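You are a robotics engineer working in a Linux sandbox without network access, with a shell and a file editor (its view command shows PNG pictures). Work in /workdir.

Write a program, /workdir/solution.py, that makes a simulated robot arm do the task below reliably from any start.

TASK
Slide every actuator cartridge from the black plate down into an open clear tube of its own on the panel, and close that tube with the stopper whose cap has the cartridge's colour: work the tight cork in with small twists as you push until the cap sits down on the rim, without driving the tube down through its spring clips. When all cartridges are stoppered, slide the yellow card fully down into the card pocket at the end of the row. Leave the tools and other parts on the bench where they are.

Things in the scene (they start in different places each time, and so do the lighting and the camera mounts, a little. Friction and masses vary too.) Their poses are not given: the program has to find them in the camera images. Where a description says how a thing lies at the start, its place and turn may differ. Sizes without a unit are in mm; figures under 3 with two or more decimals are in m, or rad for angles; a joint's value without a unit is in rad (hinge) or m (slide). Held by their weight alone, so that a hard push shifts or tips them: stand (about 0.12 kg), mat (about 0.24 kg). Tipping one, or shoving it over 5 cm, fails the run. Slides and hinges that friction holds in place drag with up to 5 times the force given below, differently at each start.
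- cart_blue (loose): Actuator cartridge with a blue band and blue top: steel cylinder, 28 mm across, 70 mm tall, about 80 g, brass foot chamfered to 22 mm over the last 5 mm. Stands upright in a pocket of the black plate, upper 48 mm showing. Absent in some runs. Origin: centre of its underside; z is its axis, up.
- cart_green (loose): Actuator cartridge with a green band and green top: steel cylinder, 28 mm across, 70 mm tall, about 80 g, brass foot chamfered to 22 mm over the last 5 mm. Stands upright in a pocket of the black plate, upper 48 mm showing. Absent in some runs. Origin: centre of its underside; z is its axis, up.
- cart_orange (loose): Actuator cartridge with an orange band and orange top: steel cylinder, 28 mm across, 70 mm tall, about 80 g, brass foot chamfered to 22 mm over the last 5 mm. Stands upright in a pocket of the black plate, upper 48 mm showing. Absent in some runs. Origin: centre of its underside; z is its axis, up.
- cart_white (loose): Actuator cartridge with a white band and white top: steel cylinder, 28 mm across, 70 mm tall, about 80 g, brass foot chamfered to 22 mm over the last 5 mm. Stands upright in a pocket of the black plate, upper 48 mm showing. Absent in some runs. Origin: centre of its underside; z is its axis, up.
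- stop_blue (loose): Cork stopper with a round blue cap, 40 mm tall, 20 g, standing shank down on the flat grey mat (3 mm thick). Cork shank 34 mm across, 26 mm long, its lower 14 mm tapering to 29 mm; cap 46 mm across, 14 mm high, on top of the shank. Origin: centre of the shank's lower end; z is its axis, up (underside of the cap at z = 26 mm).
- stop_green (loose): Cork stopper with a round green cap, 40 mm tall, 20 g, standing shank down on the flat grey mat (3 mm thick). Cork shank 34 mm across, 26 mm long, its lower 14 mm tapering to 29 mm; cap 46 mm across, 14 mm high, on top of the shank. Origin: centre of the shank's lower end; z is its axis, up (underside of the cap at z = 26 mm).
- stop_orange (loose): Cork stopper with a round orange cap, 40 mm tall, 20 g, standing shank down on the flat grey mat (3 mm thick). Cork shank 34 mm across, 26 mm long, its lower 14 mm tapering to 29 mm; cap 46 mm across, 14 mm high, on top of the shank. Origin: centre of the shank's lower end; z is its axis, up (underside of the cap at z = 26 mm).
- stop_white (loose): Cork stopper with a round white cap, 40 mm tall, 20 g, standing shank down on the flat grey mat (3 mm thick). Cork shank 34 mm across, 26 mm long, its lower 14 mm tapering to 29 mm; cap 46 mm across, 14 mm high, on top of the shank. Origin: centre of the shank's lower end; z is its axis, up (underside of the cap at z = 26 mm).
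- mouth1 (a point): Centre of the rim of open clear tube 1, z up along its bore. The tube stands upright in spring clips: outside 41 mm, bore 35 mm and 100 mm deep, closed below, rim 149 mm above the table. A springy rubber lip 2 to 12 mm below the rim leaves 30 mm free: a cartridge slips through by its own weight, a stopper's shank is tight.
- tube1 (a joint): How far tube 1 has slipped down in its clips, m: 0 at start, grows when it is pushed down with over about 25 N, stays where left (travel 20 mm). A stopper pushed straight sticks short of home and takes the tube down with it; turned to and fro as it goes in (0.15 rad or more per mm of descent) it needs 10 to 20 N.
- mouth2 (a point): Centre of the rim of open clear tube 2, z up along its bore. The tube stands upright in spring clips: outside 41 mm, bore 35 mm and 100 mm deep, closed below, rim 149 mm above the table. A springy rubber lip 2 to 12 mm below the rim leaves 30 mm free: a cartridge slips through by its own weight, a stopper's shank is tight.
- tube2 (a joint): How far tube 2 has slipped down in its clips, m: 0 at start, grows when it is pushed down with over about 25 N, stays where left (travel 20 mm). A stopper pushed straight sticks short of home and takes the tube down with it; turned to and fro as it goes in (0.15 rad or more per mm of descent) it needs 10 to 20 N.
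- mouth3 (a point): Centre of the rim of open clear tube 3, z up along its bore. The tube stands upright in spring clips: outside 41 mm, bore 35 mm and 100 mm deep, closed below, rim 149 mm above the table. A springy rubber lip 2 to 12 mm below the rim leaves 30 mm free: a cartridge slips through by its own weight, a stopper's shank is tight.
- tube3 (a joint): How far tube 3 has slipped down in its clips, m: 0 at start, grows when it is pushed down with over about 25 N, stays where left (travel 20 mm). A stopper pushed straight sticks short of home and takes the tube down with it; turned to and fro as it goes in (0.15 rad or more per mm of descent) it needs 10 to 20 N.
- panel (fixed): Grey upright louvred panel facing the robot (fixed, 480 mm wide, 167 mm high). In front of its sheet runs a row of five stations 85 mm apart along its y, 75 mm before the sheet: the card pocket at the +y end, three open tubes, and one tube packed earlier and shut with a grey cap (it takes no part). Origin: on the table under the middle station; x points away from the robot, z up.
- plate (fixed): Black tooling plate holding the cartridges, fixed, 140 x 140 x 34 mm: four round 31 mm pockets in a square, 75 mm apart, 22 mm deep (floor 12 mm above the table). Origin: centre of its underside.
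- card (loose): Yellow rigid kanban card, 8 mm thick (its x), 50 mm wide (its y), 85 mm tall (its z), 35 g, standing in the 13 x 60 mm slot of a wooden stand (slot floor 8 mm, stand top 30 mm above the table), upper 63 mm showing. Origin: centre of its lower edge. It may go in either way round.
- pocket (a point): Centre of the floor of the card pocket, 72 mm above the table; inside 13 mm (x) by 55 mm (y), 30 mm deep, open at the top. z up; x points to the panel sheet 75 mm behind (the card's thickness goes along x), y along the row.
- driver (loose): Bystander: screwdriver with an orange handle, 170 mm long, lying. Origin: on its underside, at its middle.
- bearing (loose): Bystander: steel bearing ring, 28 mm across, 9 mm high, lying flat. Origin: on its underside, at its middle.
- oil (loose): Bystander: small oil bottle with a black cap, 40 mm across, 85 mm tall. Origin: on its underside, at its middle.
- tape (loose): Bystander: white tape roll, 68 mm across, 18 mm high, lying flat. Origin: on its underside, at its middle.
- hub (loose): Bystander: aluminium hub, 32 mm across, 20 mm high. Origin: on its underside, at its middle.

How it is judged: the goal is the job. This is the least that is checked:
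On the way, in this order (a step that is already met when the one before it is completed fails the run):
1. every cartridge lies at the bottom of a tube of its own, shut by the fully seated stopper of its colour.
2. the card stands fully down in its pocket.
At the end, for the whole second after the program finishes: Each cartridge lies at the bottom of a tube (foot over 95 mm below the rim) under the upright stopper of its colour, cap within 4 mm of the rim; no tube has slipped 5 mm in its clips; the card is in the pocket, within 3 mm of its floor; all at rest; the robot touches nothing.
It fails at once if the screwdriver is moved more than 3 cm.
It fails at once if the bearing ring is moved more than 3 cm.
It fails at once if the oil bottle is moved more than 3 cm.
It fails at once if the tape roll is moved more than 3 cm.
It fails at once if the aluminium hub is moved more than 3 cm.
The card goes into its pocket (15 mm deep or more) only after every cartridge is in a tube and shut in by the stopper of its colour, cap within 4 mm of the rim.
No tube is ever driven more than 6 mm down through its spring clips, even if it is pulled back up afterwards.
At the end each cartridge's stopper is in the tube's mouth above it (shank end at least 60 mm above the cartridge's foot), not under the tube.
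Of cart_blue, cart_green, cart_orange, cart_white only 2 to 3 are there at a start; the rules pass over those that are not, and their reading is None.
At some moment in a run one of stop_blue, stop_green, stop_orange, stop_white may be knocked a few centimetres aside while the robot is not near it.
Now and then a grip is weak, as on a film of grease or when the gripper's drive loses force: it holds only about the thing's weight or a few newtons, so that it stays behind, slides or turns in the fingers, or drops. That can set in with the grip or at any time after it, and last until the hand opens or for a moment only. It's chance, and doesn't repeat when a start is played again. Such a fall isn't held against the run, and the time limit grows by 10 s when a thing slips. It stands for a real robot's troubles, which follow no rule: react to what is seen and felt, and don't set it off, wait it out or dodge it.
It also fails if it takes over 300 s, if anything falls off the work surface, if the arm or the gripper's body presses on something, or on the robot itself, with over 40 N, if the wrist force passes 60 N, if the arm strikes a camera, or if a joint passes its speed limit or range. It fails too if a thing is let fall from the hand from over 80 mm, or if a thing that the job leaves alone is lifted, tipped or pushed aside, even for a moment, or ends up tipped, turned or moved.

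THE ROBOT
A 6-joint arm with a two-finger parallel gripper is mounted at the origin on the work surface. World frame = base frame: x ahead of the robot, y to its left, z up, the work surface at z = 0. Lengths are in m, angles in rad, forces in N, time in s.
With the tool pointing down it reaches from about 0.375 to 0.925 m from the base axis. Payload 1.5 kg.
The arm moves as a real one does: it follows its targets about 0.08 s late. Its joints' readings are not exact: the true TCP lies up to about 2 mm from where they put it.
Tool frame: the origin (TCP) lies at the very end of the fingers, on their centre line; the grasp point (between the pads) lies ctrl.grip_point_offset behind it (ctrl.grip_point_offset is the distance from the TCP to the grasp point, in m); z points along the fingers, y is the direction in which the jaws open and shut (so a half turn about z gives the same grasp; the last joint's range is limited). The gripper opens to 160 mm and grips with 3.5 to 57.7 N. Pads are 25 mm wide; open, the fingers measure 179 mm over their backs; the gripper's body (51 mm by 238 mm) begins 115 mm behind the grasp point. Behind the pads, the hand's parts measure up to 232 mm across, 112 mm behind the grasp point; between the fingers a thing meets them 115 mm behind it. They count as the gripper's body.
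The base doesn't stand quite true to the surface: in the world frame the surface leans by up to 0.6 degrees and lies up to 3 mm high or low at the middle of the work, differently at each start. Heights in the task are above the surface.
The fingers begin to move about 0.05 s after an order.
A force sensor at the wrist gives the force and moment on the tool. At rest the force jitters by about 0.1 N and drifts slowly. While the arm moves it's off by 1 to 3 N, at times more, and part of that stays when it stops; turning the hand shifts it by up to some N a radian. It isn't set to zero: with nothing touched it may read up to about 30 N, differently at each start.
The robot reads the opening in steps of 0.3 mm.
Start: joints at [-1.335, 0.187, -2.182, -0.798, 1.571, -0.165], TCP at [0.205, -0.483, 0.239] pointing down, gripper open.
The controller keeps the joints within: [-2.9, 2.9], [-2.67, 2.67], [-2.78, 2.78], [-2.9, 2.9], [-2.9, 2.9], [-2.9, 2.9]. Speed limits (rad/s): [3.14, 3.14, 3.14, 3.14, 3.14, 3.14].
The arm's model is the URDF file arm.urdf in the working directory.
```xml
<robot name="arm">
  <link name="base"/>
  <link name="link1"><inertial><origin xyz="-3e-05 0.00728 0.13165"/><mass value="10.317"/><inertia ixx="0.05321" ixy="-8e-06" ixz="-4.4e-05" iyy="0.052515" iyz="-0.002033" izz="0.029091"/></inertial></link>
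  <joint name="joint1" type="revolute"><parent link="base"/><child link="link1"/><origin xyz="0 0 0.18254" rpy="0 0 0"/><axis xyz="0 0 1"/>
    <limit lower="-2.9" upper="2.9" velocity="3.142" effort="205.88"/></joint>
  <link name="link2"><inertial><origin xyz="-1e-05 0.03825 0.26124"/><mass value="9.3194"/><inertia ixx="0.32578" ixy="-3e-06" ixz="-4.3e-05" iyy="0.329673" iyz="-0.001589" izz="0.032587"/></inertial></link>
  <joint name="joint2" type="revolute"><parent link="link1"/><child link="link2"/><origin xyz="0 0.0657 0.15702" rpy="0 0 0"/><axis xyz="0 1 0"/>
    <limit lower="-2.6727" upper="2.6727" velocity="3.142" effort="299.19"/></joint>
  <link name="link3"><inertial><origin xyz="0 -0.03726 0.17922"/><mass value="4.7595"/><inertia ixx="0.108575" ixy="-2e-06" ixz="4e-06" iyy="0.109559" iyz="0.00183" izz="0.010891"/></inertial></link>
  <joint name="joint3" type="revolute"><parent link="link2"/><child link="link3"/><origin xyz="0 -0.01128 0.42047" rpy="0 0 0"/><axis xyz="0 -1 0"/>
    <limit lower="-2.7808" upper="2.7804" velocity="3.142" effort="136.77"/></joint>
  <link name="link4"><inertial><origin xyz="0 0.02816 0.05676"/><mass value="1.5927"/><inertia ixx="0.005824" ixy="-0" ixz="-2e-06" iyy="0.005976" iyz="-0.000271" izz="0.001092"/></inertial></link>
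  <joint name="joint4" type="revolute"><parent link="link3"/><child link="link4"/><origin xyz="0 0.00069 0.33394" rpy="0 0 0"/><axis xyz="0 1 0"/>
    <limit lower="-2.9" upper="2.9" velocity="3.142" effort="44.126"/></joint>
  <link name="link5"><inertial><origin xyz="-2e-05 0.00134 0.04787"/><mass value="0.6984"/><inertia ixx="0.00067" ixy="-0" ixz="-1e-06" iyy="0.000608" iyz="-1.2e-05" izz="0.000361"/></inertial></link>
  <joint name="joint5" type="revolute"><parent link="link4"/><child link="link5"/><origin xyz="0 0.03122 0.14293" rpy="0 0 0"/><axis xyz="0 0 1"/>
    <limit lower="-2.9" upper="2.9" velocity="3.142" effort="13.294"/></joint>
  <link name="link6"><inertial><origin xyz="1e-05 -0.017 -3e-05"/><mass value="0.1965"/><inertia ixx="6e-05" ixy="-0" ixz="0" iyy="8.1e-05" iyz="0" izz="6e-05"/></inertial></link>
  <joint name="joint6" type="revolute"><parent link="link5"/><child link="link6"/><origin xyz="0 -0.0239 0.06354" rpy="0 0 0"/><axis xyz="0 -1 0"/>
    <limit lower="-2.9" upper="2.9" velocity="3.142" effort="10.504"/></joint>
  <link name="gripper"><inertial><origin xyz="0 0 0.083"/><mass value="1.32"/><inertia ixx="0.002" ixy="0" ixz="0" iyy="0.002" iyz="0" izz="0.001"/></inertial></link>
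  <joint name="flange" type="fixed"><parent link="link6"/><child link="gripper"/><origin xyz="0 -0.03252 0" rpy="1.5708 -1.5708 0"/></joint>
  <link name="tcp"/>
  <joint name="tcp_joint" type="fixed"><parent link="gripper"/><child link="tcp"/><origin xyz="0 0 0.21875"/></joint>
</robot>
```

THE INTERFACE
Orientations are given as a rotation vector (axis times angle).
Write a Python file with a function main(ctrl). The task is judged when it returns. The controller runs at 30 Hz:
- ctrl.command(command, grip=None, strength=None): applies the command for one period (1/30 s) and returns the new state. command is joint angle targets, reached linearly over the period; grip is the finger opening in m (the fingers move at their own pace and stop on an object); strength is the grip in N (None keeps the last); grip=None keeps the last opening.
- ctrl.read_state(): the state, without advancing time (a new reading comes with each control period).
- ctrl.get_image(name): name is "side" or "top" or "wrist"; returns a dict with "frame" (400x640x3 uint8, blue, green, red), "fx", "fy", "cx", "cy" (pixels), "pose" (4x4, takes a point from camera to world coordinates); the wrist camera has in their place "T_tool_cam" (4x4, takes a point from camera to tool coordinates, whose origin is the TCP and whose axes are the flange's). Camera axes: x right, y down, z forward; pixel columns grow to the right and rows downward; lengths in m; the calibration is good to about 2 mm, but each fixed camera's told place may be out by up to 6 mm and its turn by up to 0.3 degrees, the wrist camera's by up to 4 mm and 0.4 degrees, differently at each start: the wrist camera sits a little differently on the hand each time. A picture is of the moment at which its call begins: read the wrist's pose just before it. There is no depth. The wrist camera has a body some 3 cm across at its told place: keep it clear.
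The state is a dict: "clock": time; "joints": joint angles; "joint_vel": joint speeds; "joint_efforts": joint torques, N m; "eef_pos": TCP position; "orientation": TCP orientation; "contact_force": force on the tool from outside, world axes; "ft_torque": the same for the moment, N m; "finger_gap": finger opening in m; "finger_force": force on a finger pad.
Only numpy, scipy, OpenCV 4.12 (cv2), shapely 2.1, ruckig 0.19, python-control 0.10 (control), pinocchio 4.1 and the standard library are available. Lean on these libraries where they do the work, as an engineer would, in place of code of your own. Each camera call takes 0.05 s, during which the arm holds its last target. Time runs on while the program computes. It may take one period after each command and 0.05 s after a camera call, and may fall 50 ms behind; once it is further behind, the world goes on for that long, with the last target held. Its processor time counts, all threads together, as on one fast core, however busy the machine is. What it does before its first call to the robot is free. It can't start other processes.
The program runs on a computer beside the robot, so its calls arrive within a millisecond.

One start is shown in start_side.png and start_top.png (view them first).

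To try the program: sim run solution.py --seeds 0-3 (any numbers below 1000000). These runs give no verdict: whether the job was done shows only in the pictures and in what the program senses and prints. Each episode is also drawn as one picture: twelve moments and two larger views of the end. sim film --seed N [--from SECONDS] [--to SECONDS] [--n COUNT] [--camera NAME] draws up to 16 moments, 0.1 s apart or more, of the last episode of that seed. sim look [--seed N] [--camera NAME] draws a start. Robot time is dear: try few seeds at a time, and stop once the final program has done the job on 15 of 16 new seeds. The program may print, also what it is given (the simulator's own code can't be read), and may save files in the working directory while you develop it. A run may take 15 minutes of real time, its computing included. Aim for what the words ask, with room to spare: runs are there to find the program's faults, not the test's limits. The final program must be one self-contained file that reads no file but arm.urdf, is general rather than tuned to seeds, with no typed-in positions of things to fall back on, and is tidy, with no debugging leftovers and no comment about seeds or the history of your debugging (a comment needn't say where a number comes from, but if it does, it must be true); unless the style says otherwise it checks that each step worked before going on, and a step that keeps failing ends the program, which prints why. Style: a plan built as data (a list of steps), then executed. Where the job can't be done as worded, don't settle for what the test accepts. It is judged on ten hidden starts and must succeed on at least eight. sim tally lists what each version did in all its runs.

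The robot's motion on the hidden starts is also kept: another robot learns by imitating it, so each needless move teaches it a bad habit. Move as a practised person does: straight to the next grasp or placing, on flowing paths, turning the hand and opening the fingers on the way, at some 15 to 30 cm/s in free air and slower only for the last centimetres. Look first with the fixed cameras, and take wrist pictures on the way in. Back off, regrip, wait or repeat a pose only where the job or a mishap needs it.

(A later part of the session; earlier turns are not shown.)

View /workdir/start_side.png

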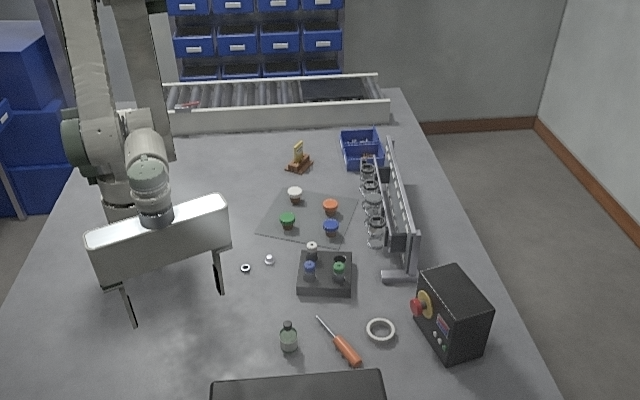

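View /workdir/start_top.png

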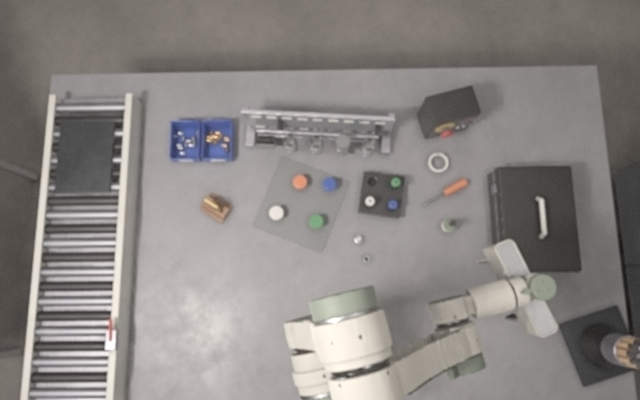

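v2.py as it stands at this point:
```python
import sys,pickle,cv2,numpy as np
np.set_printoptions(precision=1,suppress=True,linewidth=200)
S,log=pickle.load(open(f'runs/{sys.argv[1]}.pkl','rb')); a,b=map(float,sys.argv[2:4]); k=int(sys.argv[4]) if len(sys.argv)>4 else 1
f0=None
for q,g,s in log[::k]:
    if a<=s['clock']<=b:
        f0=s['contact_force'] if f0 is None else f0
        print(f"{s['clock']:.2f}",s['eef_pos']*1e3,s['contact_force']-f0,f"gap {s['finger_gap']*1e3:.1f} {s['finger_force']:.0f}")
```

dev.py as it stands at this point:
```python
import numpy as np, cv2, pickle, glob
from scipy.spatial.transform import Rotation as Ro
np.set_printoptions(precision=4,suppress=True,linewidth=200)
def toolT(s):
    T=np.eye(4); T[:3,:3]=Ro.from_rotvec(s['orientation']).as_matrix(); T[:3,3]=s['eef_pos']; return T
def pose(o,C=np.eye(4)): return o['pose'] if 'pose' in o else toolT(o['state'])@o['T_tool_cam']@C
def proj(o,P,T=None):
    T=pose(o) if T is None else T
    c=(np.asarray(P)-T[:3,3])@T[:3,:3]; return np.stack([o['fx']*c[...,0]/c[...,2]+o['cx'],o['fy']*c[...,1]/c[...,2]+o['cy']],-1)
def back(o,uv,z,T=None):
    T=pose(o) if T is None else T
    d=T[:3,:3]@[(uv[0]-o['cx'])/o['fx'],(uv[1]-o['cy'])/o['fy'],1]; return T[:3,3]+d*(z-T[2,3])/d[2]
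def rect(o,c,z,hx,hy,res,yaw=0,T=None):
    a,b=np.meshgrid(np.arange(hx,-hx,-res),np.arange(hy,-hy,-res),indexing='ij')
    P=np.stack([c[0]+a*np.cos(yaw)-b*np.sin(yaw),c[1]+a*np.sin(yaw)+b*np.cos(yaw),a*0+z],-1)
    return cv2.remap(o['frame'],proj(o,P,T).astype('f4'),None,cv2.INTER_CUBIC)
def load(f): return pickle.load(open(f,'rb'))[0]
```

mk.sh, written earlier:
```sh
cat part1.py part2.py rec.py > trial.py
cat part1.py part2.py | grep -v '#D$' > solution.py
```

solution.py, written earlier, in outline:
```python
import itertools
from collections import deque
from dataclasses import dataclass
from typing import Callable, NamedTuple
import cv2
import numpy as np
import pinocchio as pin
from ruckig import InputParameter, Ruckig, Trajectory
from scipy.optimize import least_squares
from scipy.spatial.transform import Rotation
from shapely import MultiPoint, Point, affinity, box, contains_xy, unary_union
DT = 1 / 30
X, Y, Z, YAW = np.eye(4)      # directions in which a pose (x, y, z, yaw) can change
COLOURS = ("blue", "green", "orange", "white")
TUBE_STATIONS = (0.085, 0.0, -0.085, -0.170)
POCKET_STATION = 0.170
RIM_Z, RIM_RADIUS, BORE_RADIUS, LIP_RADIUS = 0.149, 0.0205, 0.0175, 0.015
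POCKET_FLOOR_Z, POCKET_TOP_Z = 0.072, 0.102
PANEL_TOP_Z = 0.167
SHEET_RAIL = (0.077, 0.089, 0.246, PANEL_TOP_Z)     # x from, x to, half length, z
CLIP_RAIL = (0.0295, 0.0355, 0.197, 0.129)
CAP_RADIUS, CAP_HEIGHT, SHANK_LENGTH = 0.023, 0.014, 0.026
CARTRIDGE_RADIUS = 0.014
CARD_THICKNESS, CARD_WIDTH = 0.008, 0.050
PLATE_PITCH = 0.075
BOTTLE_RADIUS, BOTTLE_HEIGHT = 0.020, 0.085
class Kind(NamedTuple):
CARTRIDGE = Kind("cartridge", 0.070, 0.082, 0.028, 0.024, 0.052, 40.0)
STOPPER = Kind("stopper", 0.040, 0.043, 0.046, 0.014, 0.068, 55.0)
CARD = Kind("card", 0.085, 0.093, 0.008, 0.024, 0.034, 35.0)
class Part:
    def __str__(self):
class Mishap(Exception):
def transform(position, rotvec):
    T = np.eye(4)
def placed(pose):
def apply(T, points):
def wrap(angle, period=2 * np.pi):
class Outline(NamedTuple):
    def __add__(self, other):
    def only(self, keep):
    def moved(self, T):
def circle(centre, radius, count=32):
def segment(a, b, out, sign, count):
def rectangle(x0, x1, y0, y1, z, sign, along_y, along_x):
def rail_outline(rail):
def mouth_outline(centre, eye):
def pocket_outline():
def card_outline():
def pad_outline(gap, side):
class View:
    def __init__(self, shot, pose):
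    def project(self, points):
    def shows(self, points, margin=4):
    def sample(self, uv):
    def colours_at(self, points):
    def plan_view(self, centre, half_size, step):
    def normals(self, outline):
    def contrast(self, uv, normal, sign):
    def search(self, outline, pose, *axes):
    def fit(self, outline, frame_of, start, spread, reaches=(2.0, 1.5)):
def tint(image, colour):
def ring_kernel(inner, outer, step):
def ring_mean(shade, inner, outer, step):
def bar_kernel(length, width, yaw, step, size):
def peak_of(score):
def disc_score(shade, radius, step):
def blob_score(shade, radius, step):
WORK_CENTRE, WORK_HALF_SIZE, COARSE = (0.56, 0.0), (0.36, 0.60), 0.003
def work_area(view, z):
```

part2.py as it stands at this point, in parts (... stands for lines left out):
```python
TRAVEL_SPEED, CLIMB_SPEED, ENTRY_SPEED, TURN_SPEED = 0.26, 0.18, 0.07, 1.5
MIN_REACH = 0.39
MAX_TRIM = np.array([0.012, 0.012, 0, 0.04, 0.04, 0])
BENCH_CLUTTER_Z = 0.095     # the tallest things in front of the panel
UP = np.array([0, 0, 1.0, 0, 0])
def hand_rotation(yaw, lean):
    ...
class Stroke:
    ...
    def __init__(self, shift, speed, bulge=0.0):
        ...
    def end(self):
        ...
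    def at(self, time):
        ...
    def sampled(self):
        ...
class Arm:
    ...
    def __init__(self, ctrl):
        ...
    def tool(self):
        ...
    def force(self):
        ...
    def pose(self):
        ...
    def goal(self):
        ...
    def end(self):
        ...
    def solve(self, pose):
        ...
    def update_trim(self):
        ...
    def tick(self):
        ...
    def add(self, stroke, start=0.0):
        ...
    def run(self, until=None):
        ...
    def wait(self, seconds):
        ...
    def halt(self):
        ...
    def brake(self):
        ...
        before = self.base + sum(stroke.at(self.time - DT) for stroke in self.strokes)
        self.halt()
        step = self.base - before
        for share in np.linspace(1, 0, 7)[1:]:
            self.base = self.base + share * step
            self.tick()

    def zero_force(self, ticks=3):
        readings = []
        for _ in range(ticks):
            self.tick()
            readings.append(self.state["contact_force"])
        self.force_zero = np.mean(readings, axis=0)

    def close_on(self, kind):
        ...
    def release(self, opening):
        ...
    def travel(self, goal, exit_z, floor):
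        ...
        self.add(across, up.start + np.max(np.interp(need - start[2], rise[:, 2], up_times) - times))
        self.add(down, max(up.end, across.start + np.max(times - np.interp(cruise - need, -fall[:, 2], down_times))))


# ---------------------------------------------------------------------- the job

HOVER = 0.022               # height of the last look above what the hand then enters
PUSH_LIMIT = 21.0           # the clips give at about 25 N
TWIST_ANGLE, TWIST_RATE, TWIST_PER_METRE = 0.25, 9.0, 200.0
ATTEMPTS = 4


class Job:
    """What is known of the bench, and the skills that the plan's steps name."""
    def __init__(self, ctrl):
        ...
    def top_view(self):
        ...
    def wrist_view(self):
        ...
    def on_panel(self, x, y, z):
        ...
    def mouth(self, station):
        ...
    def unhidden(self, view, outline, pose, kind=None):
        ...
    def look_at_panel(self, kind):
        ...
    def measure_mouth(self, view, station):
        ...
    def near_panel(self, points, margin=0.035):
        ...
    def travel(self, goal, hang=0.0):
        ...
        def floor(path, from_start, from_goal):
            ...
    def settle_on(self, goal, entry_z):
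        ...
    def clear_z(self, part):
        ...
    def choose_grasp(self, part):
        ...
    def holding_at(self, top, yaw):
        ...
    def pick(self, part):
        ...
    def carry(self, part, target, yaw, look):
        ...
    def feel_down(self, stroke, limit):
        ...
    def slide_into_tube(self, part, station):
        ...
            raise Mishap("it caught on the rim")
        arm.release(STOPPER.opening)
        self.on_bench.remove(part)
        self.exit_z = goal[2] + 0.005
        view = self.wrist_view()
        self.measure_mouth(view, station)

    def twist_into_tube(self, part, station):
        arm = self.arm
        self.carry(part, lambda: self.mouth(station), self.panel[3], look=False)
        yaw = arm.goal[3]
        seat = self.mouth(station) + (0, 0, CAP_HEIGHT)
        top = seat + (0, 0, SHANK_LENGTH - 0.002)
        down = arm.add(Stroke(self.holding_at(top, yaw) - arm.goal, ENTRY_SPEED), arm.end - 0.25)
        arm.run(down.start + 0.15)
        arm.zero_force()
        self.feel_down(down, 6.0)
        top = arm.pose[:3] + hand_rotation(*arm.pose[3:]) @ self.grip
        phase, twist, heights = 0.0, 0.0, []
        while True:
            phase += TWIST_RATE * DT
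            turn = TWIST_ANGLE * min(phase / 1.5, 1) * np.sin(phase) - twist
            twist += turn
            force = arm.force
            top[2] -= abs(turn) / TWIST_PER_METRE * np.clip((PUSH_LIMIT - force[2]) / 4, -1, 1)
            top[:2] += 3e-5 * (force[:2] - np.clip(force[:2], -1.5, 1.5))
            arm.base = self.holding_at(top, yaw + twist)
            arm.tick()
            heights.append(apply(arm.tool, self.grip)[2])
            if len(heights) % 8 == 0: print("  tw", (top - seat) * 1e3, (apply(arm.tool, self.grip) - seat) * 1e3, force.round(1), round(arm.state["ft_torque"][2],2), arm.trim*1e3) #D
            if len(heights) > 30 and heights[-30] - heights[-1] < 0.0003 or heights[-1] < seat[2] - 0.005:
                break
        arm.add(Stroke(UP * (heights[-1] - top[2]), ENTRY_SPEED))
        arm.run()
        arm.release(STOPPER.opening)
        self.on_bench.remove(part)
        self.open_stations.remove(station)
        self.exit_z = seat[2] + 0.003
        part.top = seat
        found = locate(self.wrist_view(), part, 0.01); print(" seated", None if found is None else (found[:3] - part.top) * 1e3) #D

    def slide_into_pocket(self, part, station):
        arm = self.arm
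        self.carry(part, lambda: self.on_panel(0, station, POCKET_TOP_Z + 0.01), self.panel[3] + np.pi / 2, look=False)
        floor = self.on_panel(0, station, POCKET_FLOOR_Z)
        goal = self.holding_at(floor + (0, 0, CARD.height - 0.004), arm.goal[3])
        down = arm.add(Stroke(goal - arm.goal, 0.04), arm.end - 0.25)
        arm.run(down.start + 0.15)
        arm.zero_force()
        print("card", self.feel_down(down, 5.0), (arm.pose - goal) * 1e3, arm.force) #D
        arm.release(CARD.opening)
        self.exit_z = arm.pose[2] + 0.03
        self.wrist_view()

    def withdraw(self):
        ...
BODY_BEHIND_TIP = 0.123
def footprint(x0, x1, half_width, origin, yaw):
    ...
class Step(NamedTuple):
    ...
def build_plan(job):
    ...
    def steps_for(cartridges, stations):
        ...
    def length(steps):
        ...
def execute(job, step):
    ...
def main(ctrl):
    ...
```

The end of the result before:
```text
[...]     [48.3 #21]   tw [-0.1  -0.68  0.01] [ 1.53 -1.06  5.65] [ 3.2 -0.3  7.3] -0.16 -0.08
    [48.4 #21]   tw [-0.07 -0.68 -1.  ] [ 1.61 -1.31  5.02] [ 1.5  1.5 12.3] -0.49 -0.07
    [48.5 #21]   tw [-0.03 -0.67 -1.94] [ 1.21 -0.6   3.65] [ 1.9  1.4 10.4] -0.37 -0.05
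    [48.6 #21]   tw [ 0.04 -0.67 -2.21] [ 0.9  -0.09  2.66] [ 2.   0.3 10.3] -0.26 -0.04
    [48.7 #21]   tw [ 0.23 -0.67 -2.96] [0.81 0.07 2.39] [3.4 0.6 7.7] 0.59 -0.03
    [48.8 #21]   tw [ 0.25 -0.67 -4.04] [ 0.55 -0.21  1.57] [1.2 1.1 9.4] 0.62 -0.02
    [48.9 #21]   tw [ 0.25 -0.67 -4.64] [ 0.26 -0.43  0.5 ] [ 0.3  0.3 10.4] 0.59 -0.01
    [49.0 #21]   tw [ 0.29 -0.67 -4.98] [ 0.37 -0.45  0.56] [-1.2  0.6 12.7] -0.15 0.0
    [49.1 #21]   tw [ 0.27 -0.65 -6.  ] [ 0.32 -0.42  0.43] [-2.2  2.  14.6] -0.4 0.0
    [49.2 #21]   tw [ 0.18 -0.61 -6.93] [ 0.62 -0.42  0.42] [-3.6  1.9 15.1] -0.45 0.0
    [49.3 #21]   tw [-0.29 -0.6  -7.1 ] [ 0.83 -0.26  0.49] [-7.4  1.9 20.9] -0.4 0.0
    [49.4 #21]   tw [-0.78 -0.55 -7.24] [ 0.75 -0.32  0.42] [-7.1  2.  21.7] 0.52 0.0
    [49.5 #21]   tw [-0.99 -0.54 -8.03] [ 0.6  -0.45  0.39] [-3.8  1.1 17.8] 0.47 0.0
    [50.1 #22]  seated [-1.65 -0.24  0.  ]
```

```bash
cd /workdir; python3 - <<'E'
s=open('part2.py').read()
a=s.index("    def twist_into_tube"); b=s.index("    def slide_into_pocket")
s=s[:a]+'''    def work_cork_in(self, seat):
        """Push the held stopper down with small twists until it goes no further.
        It is tipped a little on the way, so that its shoulder passes the pads of the
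        lip one by one: all at once they take as much force as the clips can hold."""
        arm = self.arm
        yaw, lean = arm.pose[3:]
        shoulder = self.grip + hand_rotation(yaw, lean).T @ (0, 0, -SHOULDER_BELOW_TOP)
        aim = arm.pose[:3] + hand_rotation(yaw, lean) @ shoulder
        twist, tip, depths = 0.0, 0.0, []
        for tick in range(1, 450):
            depths.append(SHANK_LENGTH + seat[2] - SHOULDER_BELOW_TOP - apply(arm.tool, shoulder)[2])
            depth, force = depths[-1], arm.force
            past_lip = max(depths) > 0.021
            wanted = 0.0 if past_lip else TIP_ANGLE * np.clip((depth - 0.004) / 0.007, 0, 1)
            tip += np.clip(wanted - tip, -0.006, 0.006)
            turn = TWIST_ANGLE * min(tick / 5, 1) * np.sin(TWIST_RATE * tick * DT) - twist
            twist += turn
            limit = SEAT_FORCE if past_lip else PUSH_LIMIT
            aim[2] -= abs(turn) / TWIST_PER_METRE * np.clip((limit - force[2]) / 4, -1, 1)
            aim[:2] += 3e-5 * (force[:2] - np.clip(force[:2], -1.5, 1.5))
            arm.base = np.r_[aim - hand_rotation(yaw + twist, lean - tip) @ shoulder, yaw + twist, lean - tip]
            arm.tick()
            if tick % 10 == 0: TW.append((round(depth * 1e3, 1), *force.round().astype(int).tolist())) #D
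            patience = 12 if past_lip else 45
            stalled = tick > patience and depth - depths[-patience] < 0.0003 and force[2] > limit - 4
            if stalled and (tip == 0 or not past_lip) or depth > SHANK_LENGTH + 0.005:
                break
        print(" depth", round(depth * 1e3, 1), "xy", (apply(arm.tool, shoulder) - seat)[:2] * 1e3, " ".join(str(tuple(map(float, t))).replace(".0", "").replace(" ", "") for t in TW)); TW.clear() #D

    def twist_into_tube(self, part, station):
        arm = self.arm
        self.carry(part, lambda: self.mouth(station), self.panel[3], look=False)
        self.wrist_view() #D
        yaw = arm.goal[3]
        seat = self.mouth(station) + (0, 0, CAP_HEIGHT)
        top = seat + (0, 0, SHANK_LENGTH - 0.003)
        down = arm.add(Stroke(self.holding_at(top, yaw) - arm.goal, ENTRY_SPEED), arm.end - 0.25)
        arm.run(down.start + 0.15)
        arm.zero_force()
        if self.feel_down(down, 6.0):
            print(" rim contact") #D
        self.work_cork_in(seat)
        arm.ease_off()
        arm.release(STOPPER.opening)
        self.on_bench.remove(part)
        self.open_stations.remove(station)
        self.exit_z = seat[2] + 0.003
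        part.top = seat
        view = self.wrist_view()
        outline = top_outline(view, STOPPER, seat)
        found, _ = view.search(outline, np.r_[seat, 0], (X, 0.003, 0.001), (Y, 0.003, 0.001), (Z, 0.014, 0.002))
        found, agreement = view.fit(outline, placed, found, (0.002, 0.002, 0.006, 1e-5))
        print(" seated", (found[:3] - seat) * 1e3, round(agreement, 2)) #D

'''+s[b:]
s=s.replace("PUSH_LIMIT = 21.0           # the clips give at about 25 N","PUSH_LIMIT, SEAT_FORCE = 21.0, 18.0     # the clips give at about 25 N\nTIP_ANGLE, SHOULDER_BELOW_TOP = 0.10, 0.026\nTW = [] #D")
s=s.replace('''    def zero_force(''','''    def ease_off(self):
        """Stop pressing on what the hand touches, without moving it."""
        self.halt()
        lift, trim = self.tool[2, 3] - self.base[2], self.trim
        for share in np.linspace(1, 0, 7)[1:]:
            self.base, self.trim = self.base + UP * lift / 6, trim * share
            self.tick()

    def zero_force(''')
s=s.replace("        arm.release(CARD.opening)","        arm.ease_off()\n        arm.release(CARD.opening)").replace("CARD.height - 0.004), arm.goal[3])\n        down = arm.add(Stroke(goal - arm.goal, 0.04)","CARD.height - 0.004), arm.goal[3])\n        down = arm.add(Stroke(goal - arm.goal, 0.05)").replace("(arm.pose - goal) * 1e3, arm.force)","(arm.tool[:3,3] - goal[:3]) * 1e3, arm.force)")
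open('part2.py','w').write(s)
E
sh mk.sh; sim run trial.py --seeds 10-15
```

```text
seed 10: ran (59.33 s, 0.12 s of it while the program computed)
  peaks (forces smoothed over 0.04 s; joint_speed as a share of its limit): {'wrist_N': 22.11, 'joint_speed': 0.74}
  printed:
    [1.7 #2] white cartridge [ 2.97 -0.69  0.  ] 7.942792788853718e-11 [-0.06  0.  ]
    [2.8 #3]  in hand [ -0.22   0.28 -22.98] [  0.64  -0.   -22.98]
    [4.5 #4] panel [ 3.36  3.74  0.81 -1.88] 0.5580524344569289
    [6.1 #5] mouth [-0.04 -0.16  0.    0.  ] 0.5441176470588235
    [8.1 #6] white stopper [-0.47 -0.36  0.  ] 6.805182520556015e-10 [-0.06  0.  ]
    [9.1 #7]  in hand [ -2.62   0.07 -12.96] [ -1.63   0.   -12.96]
    [16.9 #8]  depth 30.6 xy [-0.9  -0.43] (3.4,0,0,-1) (7,-1,0,-1) (7.2,2,-2,3) (11.2,0,-1,1) (13.4,-1,-2,3) (15.2,-5,0,6) (16.5,-2,0,8) (17.8,-3,0,10) (19.3,-1,0,10) (20.5,-2,0,15) (22.4,2,2,10) (25.6,7,-1,4) (27.9,1,1,11) (30.6,-3,1,16) (30.5,-2,1,13)
    [17.3 #9]  seated [-0.54  0.24 -1.49] 0.75
    [18.7 #10] orange cartridge [1.04 1.41 0.  ] -5.358196080088284e-10 [-0.06  0.  ]
    [19.7 #11]  in hand [ -0.38   0.06 -22.74] [  0.58   0.   -22.74]
    [21.3 #12] panel [ 0.93 -0.3   0.43  0.26] 0.6079295154185022
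    [22.9 #13] mouth [-0.15  0.05  0.   -0.  ] 0.6617647058823529
    [24.9 #14] orange stopper [-3.54  2.77  0.  ] -6.721462672136073e-11 [-0.06  0.  ]
    [25.9 #15]  in hand [ -0.12   0.17 -12.57] [  0.33  -0.   -12.57]
    [33.6 #16]  depth 29.2 xy [-0.11  0.01] (3.6,0,0,-1) (6.7,0,0,-1) (9,0,-1,0) (11.2,0,-1,0) (12.8,-2,-1,4) (14.4,-3,0,9) (15.6,-2,1,10) (17.2,-3,0,12) (18.6,-2,0,13) (19.6,-5,1,19) (23.6,3,-1,10) (25.8,3,-2,7) (27.9,0,0,11) (29.2,-6,2,21)
    [34.1 #17]  seated [ 0.11 -0.75  0.67] 0.62
    [35.3 #18] green cartridge [ 3.05 -0.15  0.  ] 1.3529703473402226e-10 [-0.06  0.  ]
    [36.3 #19]  in hand [ -0.86  -0.03 -22.64] [  0.03   0.   -22.64]
    [38.2 #20] panel [-2.64  0.35 -1.38 -4.3 ] 0.5583756345177665
    [39.8 #21] mouth [-0.93 -0.41  0.    0.  ] 0.4411764705882353
    [41.2 #22] green stopper [43.76 -6.01 -0.  ] -1.0466626443696617e-11 [-0.07  0.  ]
    [42.6 #23]  in hand [ -2.28  -0.1  -13.16] [ -2.38   0.   -13.17]
    [49.5 #24]  depth 25.0 xy [0.64 0.28] (3.6,0,1,0) (5.7,1,1,-1) (7.7,2,1,0) (9.1,2,1,4) (10.7,1,1,8) (12.3,0,1,13) (13.9,1,0,13) (15.2,-3,0,21) (17.4,4,1,10) (20.3,2,1,11) (23.2,-1,1,11) (24.9,-3,0,15) (25,-2,1,15)
    [50.0 #25]  seated [2.63 0.89 3.99] 0.67
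    [52.1 #26] yellow card [-2.12  1.06 -0.  ] -0.017699910275528863 [1.85 0.  ]
    [53.1 #27]  in hand [ 19.24  -0.53 -23.22] [  0.23  -0.   -23.24]
    [56.8 #27] card True [ 0.49 -0.32  0.96] [-1.01 -0.56  7.9 ]
    [58.0 #28] Done: every cartridge is stoppered and the card is in its pocket.
    rec 247506
seed 11: ran (20.55 s, 0.13 s of it while the program computed)
  peaks (forces smoothed over 0.04 s; joint_speed as a share of its limit): {'wrist_N': 23.93, 'joint_speed': 0.81}
  printed:
    [3.0 #2] white cartridge [10.13  2.04  0.  ] -1.2563143391466582e-10 [-0.08  0.  ]
    [4.3 #3]  in hand [ -0.15  -0.23 -23.1 ] [ -0.21  -0.   -23.1 ]
    [6.0 #4] panel [10.5   2.07 -2.88 -4.31] 0.4981132075471698
    [7.8 #5] mouth [-0.82  1.63  0.   -0.  ] 0.6617647058823529
    [9.2 #6] white stopper [10.84  1.14 -0.  ] 2.0038571763907103e-10 [-0.08  0.  ]
    [10.5 #7]  in hand [ -1.49  -0.24 -13.22] [ -1.24  -0.   -13.22]
    [17.1 #8]  depth 24.5 xy [ 1.89 -0.45] (3.4,1,0,0) (5.5,2,-2,0) (7.5,3,0,1) (9.2,2,-1,5) (10.9,2,0,9) (12.4,0,0,12) (14.2,1,0,13) (15.6,2,-4,10) (19,4,-1,9) (21.9,0,-1,12) (24.3,-4,1,17) (24.7,-5,-1,21)
    [17.6 #9]  seated [-0.07 -0.27 -0.02] 0.77
    [19.2 #10] Stopped: it is not where it was.
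    rec 199657
seed 12: ran (27.5 s, 0.18 s of it while the program computed)
  peaks (forces smoothed over 0.04 s; joint_speed as a share of its limit): {'wrist_N': 20.32, 'joint_speed': 0.7}
  printed:
    [3.0 #2] white cartridge [-2.43  0.1   0.  ] 4.0550378468299865e-10 [-0.06  0.  ]
    [4.1 #3]  in hand None [ -1.25  -0.   -23.08]
    [5.7 #4] panel [-1.28  1.28  2.05 -3.38] 0.48314606741573035
    [7.2 #5] mouth [ 0.23 -0.04  0.   -0.  ] 0.6617647058823529
    [9.3 #6] white stopper [-2.03 -3.62  0.  ] 1.5272670554138489e-09 [0.14 0.  ]
    [10.5 #7]  in hand [  0.56   0.35 -12.05] [  0.52   0.   -12.05]
    [18.4 #8]  depth 29.3 xy [-0.59  0.21] (3.8,-1,-1,-2) (7.1,0,0,-2) (9.7,-1,0,-1) (11.6,-1,1,0) (13.3,-3,0,2) (14.8,-3,1,8) (15.7,-1,0,9) (16.9,-2,1,13) (18.5,1,1,11) (19.4,-4,0,18) (21.6,4,1,9) (24.8,5,0,7) (27.1,3,0,5) (29.3,-2,0,14) (29.3,-3,0,16)
    [18.8 #9]  seated [-0.31  0.19 -0.96] 0.83
    [20.1 #10] blue cartridge [-2.34 -1.01 -0.  ] 3.0768806507380536e-10 [-0.06  0.  ]
    [21.1 #11]  in hand [  0.01  -0.11 -23.03] [ -0.17  -0.   -23.03]
    [23.0 #12] panel [ 0.77 -0.19 -0.4  -0.81] 0.5
    [24.6 #13] mouth [-0.12  0.14  0.    0.  ] 0.45588235294117646
    [26.2 #14] Stopped: it is not where it was.
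    rec 207869
seed 13: ran (58.9 s, 0.15 s of it while the program computed)
  peaks (forces smoothed over 0.04 s; joint_speed as a share of its limit): {'wrist_N': 37.17, 'joint_speed': 0.73}
  printed:
    [1.8 #2] blue cartridge [-3.04 -2.62 -0.  ] -2.523620975769914e-10 [-0.05  0.  ]
    [2.8 #3]  in hand [ -1.22  -0.03 -23.17] [ -0.39  -0.   -23.17]
    [4.4 #4] panel [-0.98 -0.52 -0.05  0.57] 0.5458015267175572
    [6.0 #5] mouth [ 0.14  0.59 -0.   -0.  ] 0.6911764705882353
    [8.4 #6] blue stopper [-7.12 -0.54  0.  ] -4.393053914384091e-10 [-0.05  0.  ]
    [9.4 #7]  in hand [  0.12   0.05 -12.3 ] [  0.62  -0.   -12.3 ]
    [17.6 #8]  depth 30.6 xy [-0.96 -0.45] (3.6,0,0,0) (7.2,-1,0,-1) (7,1,-2,3) (10.9,0,-2,1) (13.4,-2,-1,3) (15.2,-5,0,7) (16.4,-4,0,9) (17.6,-3,0,10) (18.9,-2,0,12) (20.3,-2,1,15) (21.4,1,1,13) (25.8,1,0,10) (27.8,5,0,5) (30.1,-1,1,12) (30.6,-3,2,14)
    [18.1 #9]  seated [ 0.22 -0.15 -1.15] 0.54
    [19.3 #10] white cartridge [-4.43 -1.31  0.  ] -5.464007119992225e-10 [-0.05  0.  ]
    [20.3 #11]  in hand [ -0.2   -0.21 -22.81] [ -0.   -0.  -22.8]
    [22.0 #12] panel [-1.02  0.65 -0.18  1.41] 0.5
    [23.6 #13] mouth [-0.33  0.   -0.   -0.  ] 0.45588235294117646
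    [25.2 #14] white stopper [-7.75 -3.2  -0.  ] -1.479118802021044e-09 [-0.05  0.  ]
    [26.4 #15]  in hand [ -0.55  -0.11 -12.51] [ -0.14  -0.   -12.51]
    [33.8 #16]  depth 28.9 xy [ 0.45 -0.71] (3.6,0,-1,-2) (6.5,0,0,-1) (8.7,1,-1,-1) (10.8,1,-2,0) (12.4,0,-1,3) (14.1,-2,0,7) (15.5,-2,0,9) (17.1,-2,0,12) (18.7,-3,2,14) (19.7,-4,1,19) (23.2,0,0,12) (26.1,3,-2,6) (28,1,0,9) (29.1,-5,4,19)
    [34.3 #17]  seated [-0.   -0.43 -0.74] 0.71
    [35.6 #18] green cartridge [-4.26 -0.06  0.  ] -1.893640691779221e-10 [-0.05  0.  ]
    [36.6 #19]  in hand [ -0.57  -0.53 -22.41] [  0.51   0.   -22.41]
    [38.3 #20] panel [-1.27 -0.34 -2.27 -3.68] 0.5487179487179488
    [40.0 #21] mouth [-0.75  0.6   0.    0.  ] 0.47058823529411764
    [41.3 #22] green stopper [-7.22 -1.06  0.  ] -2.1560136390887468e-09 [-0.05  0.  ]
    [42.3 #23]  in hand [ -0.92   0.12 -12.43] [  0.76  -0.   -12.42]
    [49.1 #24]  depth 27.0 xy [ 1.51 -0.56] (3.6,1,0,-1) (5.6,2,-1,-1) (7.7,3,0,0) (9.7,3,-2,2) (11.6,2,-1,5) (13,-1,-1,9) (14.5,0,-1,11) (16.4,-2,-1,13) (17.5,-3,0,19) (21.4,1,-1,10) (24.4,1,0,9) (26.7,3,-1,8) (27,-4,1,17)
    [49.6 #25]  seated [ 1.88 -0.22  2.91] 0.67
    [51.9 #26] yellow card [-5.54 -1.39 -0.  ] 0.031128152303745216 [1.7 0. ]
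    [53.0 #27]  in hand [ 19.15  -0.67 -23.36] [  0.05  -0.   -23.37]
    [56.4 #27] card True [ 0.47 -0.34  4.2 ] [-16.18  -0.67  20.39]
    [57.6 #28] Done: every cartridge is stoppered and the card is in its pocket.
    rec 243299
seed 14: ran (41.88 s, 0.1 s of it while the program computed)
  peaks (forces smoothed over 0.04 s; joint_speed as a share of its limit): {'wrist_N': 28.27, 'joint_speed': 0.74}
  printed:
    [1.7 #2] green cartridge [ 2.39 -4.23  0.  ] 3.4628772728818294e-11 [0.06 0.  ]
    [2.7 #3]  in hand [  0.5   -0.52 -23.05] [  0.49  -0.   -23.05]
    [4.3 #4] panel [ 4.14 -2.38  0.04 -7.83] 0.5464684014869888
    [6.0 #5] mouth [ 0.03  0.36  0.   -0.  ] 0.6617647058823529
    [8.3 #6] green stopper [ 3.85 -1.27  0.  ] 4.1541912569356295e-10 [0.05 0.  ]
    [9.3 #7]  in hand [  0.18   0.02 -12.54] [  0.73  -0.   -12.54]
    [16.6 #8]  depth 25.0 xy [ 1.43 -0.22] (3.6,1,1,-1) (5.6,2,1,-1) (7.6,2,1,0) (9.3,2,0,3) (10.9,2,2,8) (12.5,2,0,9) (14,0,1,13) (15.6,-1,1,17) (18.6,4,-2,7) (21.7,0,0,8) (24.5,-1,0,12) (25.2,-3,-1,17)
    [17.0 #9]  seated [ 0.3  -0.04  1.01] 0.67
    [18.2 #10] white cartridge [ 4.73 -2.54  0.  ] 5.468406813206514e-10 [0.05 0.  ]
    [19.3 #11]  in hand [  0.2   -0.29 -22.38] [  0.18   0.   -22.38]
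    [21.0 #12] panel [-1.39  0.2   0.18 -0.75] 0.5775862068965517
    [22.6 #13] mouth [-0.13  0.05  0.    0.  ] 0.6764705882352942
    [24.3 #14] white stopper [ 2.96 -2.47 -0.  ] -1.7714209744407924e-10 [0.05 0.  ]
    [25.3 #15]  in hand [ -1.37   0.07 -12.94] [ -1.46  -0.   -12.94]
    [32.2 #16]  depth 25.4 xy [ 1.35 -0.38] (3.4,0,1,0) (6.9,-1,-1,-1) (7.5,4,0,0) (8.9,3,-2,2) (10.6,3,-1,6) (12.2,0,-2,10) (13.9,1,0,11) (15.5,-1,-2,15) (18.4,3,0,10) (21.3,0,0,10) (24.3,0,1,11) (25.4,-1,1,14)
    [32.7 #17]  seated [-0.34 -0.19 -1.04] 0.92
    [34.8 #18] yellow card [ 6.57  1.01 -0.  ] -0.009428954683908586 [1.3 0. ]
    [35.9 #19]  in hand None [ -0.64  -0.   -23.69]
    [39.3 #19] card True [0.37 0.01 5.27] [-6.54 -2.46 16.54]
    [40.6 #20] Done: every cartridge is stoppered and the card is in its pocket.
    rec 222678
seed 15: ran (23.53 s, 0.15 s of it while the program computed)
  peaks (forces smoothed over 0.04 s; joint_speed as a share of its limit): {'wrist_N': 23.51, 'joint_speed': 0.86}
  printed:
    [3.1 #2] green cartridge [3.56 2.1  0.  ] -4.188418485598171e-10 [-0.08  0.  ]
    [4.2 #3]  in hand [ -1.03  -0.22 -22.98] [ -0.38  -0.   -22.98]
    [5.8 #4] panel [ 4.14 -1.72 -3.82  5.48] 0.4774436090225564
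    [7.5 #5] mouth [-1.14  1.01 -0.   -0.  ] 0.45588235294117646
    [8.8 #6] green stopper [ 4.64 -2.92 -0.  ] 2.7267460044238515e-10 [-0.08  0.  ]
    [9.8 #7]  in hand [ -0.24  -0.35 -12.12] [  0.36  -0.   -12.12]
    [16.3 #8]  depth 22.9 xy [ 1.91 -1.04] (3,2,-2,0) (4.6,3,-3,2) (6.6,2,-2,4) (8.4,1,-2,7) (10,2,-1,9) (11.7,1,0,12) (13.2,1,0,15) (15.6,4,-1,12) (19.1,3,1,13) (21.6,-2,1,14) (22.8,-1,3,11) (23,-1,-1,17)
    [16.7 #9]  seated [ 1.48 -0.77  3.51] 0.73
    [18.3 #10] blue cartridge [ 1.04 -0.61  0.  ] -5.855920279691931e-10 [-0.08  0.  ]
    [19.4 #11]  in hand [  0.56  -0.24 -22.81] [ -0.51  -0.   -22.81]
    [21.6 #12] panel [ 1.5  -1.38  1.23  1.99] 0.43478260869565216
    [22.2 #12] Stopped: it caught on the rim.
    rec 203651
seed 10 drawn, picture: /workdir/pics/film_43_10.png
seed 11 drawn, picture: /workdir/pics/film_43_11.png
seed 12 drawn, picture: /workdir/pics/film_43_12.png
seed 13 drawn, picture: /workdir/pics/film_43_13.png
seed 14 drawn, picture: /workdir/pics/film_43_14.png
seed 15 drawn, picture: /workdir/pics/film_43_15.png
6 run
```

```bash
cd /workdir; python3 - <<'E'
import pickle,cv2,numpy as np
ims=[]
for k,i in ((199657,10),(207869,14),(203651,12),(203651,11),(207869,2),(207869,3)):
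    S,log=pickle.load(open(f'runs/{k}.pkl','rb')); ims.append(cv2.resize(S[i]['frame'],None,fx=1.25,fy=1.25))
cv2.imwrite('m.png',np.vstack([np.hstack(ims[i:i+2]) for i in (0,2,4)]))
E
python3 v2.py 203651 19.4 23 2
```

View /workdir/m.png

```text
19.45 [480.5 277.9  59.1] [0. 0. 0.] gap 27.3 40
19.52 [479.9 277.6  59.2] [ 1.   0.3 -1.2] gap 27.3 40
19.58 [478.7 277.2  60.8] [ 3.   1.7 -5.7] gap 27.3 40
19.65 [478.7 277.   67.5] [ 2.9  0.7 -4. ] gap 27.3 40
19.72 [478.6 277.1  77.7] [ 0.4  0.5 -2.2] gap 27.3 40
19.78 [478.  276.9  89.4] [-1.  -0.3 -2.8] gap 27.3 40
19.85 [478.9 277.2 102.3] [-1.1  0.6 -2. ] gap 27.3 40
19.92 [480.4 274.7 114.8] [-1.3  1.6 -2.1] gap 27.3 40
19.98 [483.3 267.9 126.8] [-1.1  1.3 -2. ] gap 27.3 40
20.05 [488.2 257.1 138.8] [-1.2  0.3 -2.2] gap 27.3 40
20.12 [494.9 242.9 150.8] [-0.5  0.1 -2.6] gap 27.3 40
20.18 [502.4 227.2 162.7] [-0.2 -0.1 -2.3] gap 27.3 40
20.25 [510.  211.2 174.7] [ 0.1 -0.1 -2. ] gap 27.3 40
20.32 [517.6 195.5 186.6] [ 0.1  0.7 -1.9] gap 27.3 40
20.38 [525.1 179.8 198.5] [-0.3  0.3 -3.1] gap 27.3 40
20.45 [532.9 164.4 210.3] [-0.6  0.2 -2.3] gap 27.3 40
20.52 [541.2 149.  220.7] [-0.3  0.5 -0.6] gap 27.3 40
20.58 [549.6 133.6 227.6] [ 0.1 -0.1  0.1] gap 27.3 40
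20.65 [557.  118.  229.8] [-0.5 -0.9 -0.6] gap 27.3 40
20.72 [563.7 102.4 229.4] [-0.6  0.2 -1.8] gap 27.3 40
20.78 [570.4  86.8 228.1] [-0.5 -0.1 -2.3] gap 27.3 40
20.85 [577.8  71.3 227.5] [-0.5  0.5 -2.1] gap 27.3 40
20.92 [585.5  55.8 227.5] [ 0.1  0.1 -2.9] gap 27.3 40
20.98 [593.1  40.3 227.5] [ 0.5  0.2 -2.1] gap 27.3 40
21.05 [600.7  24.8 227.4] [ 0.5  0.3 -2.2] gap 27.3 40
21.12 [608.3   9.3 227.3] [-0.4 -0.8 -3.1] gap 27.3 40
21.18 [615.8  -6.2 227.2] [-0.8 -0.8 -2. ] gap 27.3 40
21.25 [623.4 -21.7 227.1] [-0.1 -0.2 -2.5] gap 27.3 40
21.32 [631.  -37.2 226.9] [-1.  -0.6 -2.1] gap 27.3 40
21.38 [638.6 -52.6 226.8] [-0.6  0.1 -2.5] gap 27.3 40
21.45 [646.  -67.9 226.7] [ 0.  -0.1 -2.5] gap 27.3 40
21.52 [652.7 -81.9 226.5] [ 0.3 -0.9 -2.2] gap 27.3 40
21.58 [657.9 -92.6 226.3] [ 0.4 -1.8 -2.1] gap 27.3 40
21.70 [ 662.1 -100.4  224.7] [-0.5 -1.8 -2.3] gap 27.3 40
21.77 [663.8 -99.7 222.8] [-0.6  1.1 -1.4] gap 27.3 40
21.83 [ 666.3 -101.5  218.5] [-0.4  0.  -1.1] gap 27.3 40
21.90 [ 667.3 -102.2  210.9] [ 0.3 -0.  -2. ] gap 27.3 40
21.97 [ 665.7 -102.1  202. ] [-0.4 -0.1 -3.7] gap 27.3 40
22.03 [ 665.4 -102.4  196.5] [-0.7 -0.2 -3. ] gap 27.3 40
22.10 [ 667.1 -103.1  193.6] [-0.1 -0.4 -1.9] gap 27.3 40
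22.17 [ 668.3 -103.7  190.1] [-0.1 -0.8 -1.8] gap 27.3 40
22.23 [ 668.5 -103.7  185.9] [-5.3  1.8  9.2] gap 27.3 40
```

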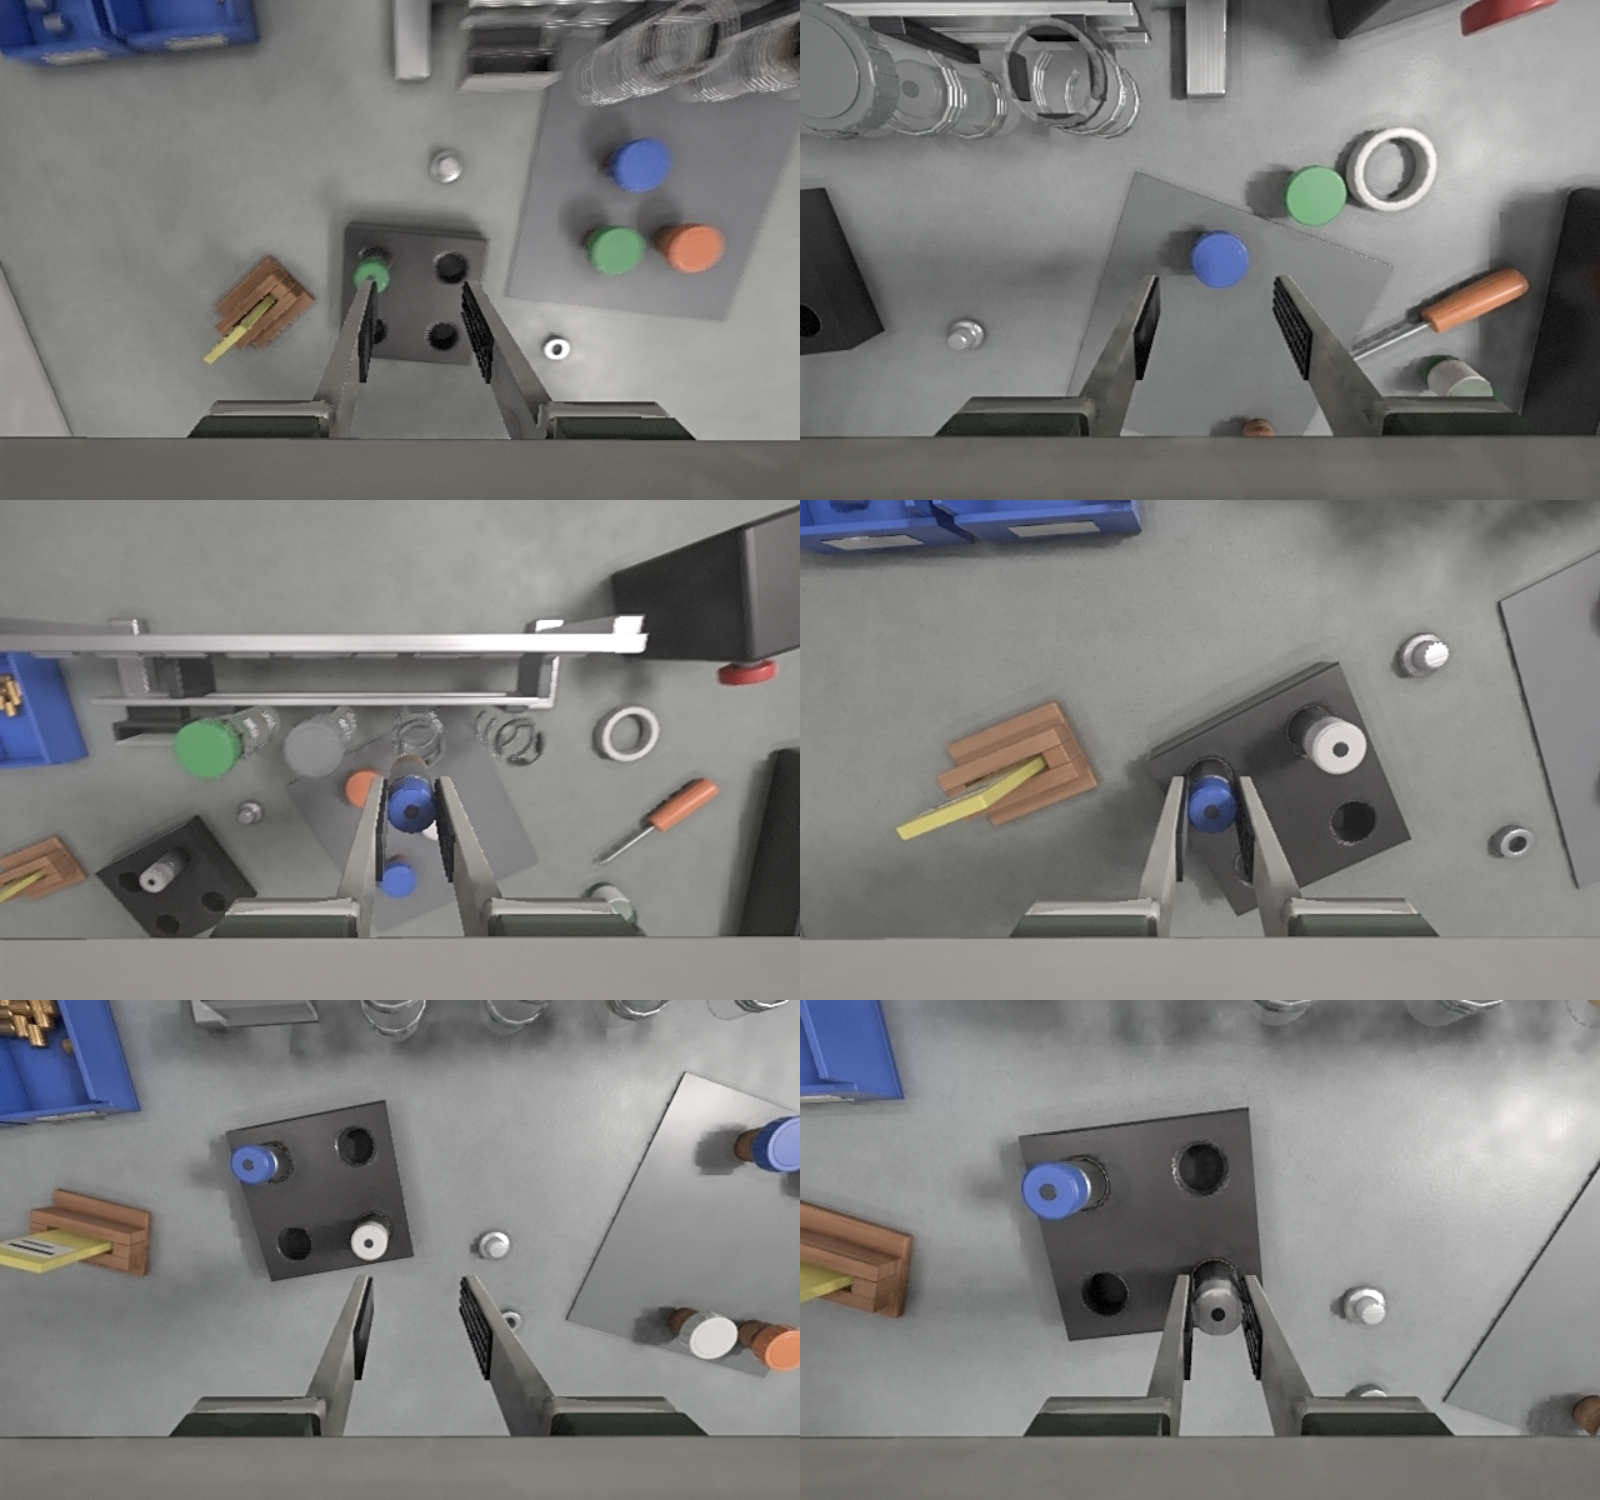

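```bash
cd /workdir; cat > t13.py <<'E'
from solution import *
from dev import load,glob,toolT
import pickle,types
np.set_printoptions(precision=1,suppress=True,linewidth=200)
def fitcap(w,top,zr=.008):
    ol=top_outline(w,STOPPER,top); ray=np.r_[top-w.pose[:3,3],0]; ray/=ray[2]
    q,_=w.search(ol,np.r_[top,0],(X,.004,.001),(Y,.004,.001),(ray,zr,.002)); return w.fit(ol,placed,q,(.003,.003,.006,1e-5))
for k in (247506,199657,207869,243299,222678,203651):
    L,log=pickle.load(open(f'runs/{k}.pkl','rb')); v=View(L[0],L[0]['pose']); p0=find_panel(v); C,_=calibrate_wrist_camera(L[1],L[1]['state']['finger_gap'])
    op=sorted(TUBE_STATIONS,key=lambda s:roughness(v,p0,s))[1:]; W=lambda i:View(L[i],toolT(L[i]['state'])@C); p=None
    for b in range(2,len(L)-7,8):
        def pan(i,p,rough,kind,caps):
            w=W(i); eye=apply(np.linalg.inv(placed(p)),w.pose[:3,3]); ol=panel_outline(op,eye)
            if not caps: ol=ol.only(ol.points[:,2]<.15)
            J=types.SimpleNamespace(arm=types.SimpleNamespace(state=L[i]['state'],tool=toolT(L[i]['state'])))
            return refine_panel(w,p,Job.unhidden(J,w,ol,p,kind),rough)
        if p is None: p,_=pan(b+2,p0,True,CARTRIDGE,True); ph=p
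        pr,a=pan(b+3,p,False,None,False); pr,a=pan(b+3,pr,False,None,False)
        T=toolT(L[b+5]['state']); g,ag=fitcap(W(b+5),apply(T,(0,0,-.013))); g=apply(np.linalg.inv(T),g[:3]); gh,_=fitcap(W(b+4),apply(T,g)); gh=apply(np.linalg.inv(T),gh[:3])
        T2=toolT(L[b+6]['state']); g2,a2=fitcap(W(b+6),apply(T2,g)); g2=apply(np.linalg.inv(T2),g2[:3])
        s=log[L[b+7]['tick']-12][2]; touch=apply(toolT(s),g); c,_=fitcap(W(b+7),touch)
        st=min(TUBE_STATIONS,key=lambda s:np.linalg.norm(apply(placed(p),(0,s,.163))-touch)); m=lambda p:(apply(placed(p),(0,st,.163))-c[:3])*1e3
        print(k,st,'inhand',g*1e3,round(ag,2),'hover',(gh-g)*1e3,'carry',(g2-g)*1e3,'| touch',(touch-c[:3])*1e3,'first',m(ph),'release',m(pr),round(a,2),'z',round(c[2]*1e3-163,1),'mat',round(apply(T,g)[2]*1e3-43,1))
        op.remove(st); p=pr
E
python3 t13.py
```

```text
Traceback (most recent call last):
  File "/workdir/t13.py", line 1, in <module>
    from solution import *
  File "/workdir/solution.py", line 927
    self.work_cork_in(seat)
    ^^^^
IndentationError: expected an indented block after 'if' statement on line 926
```

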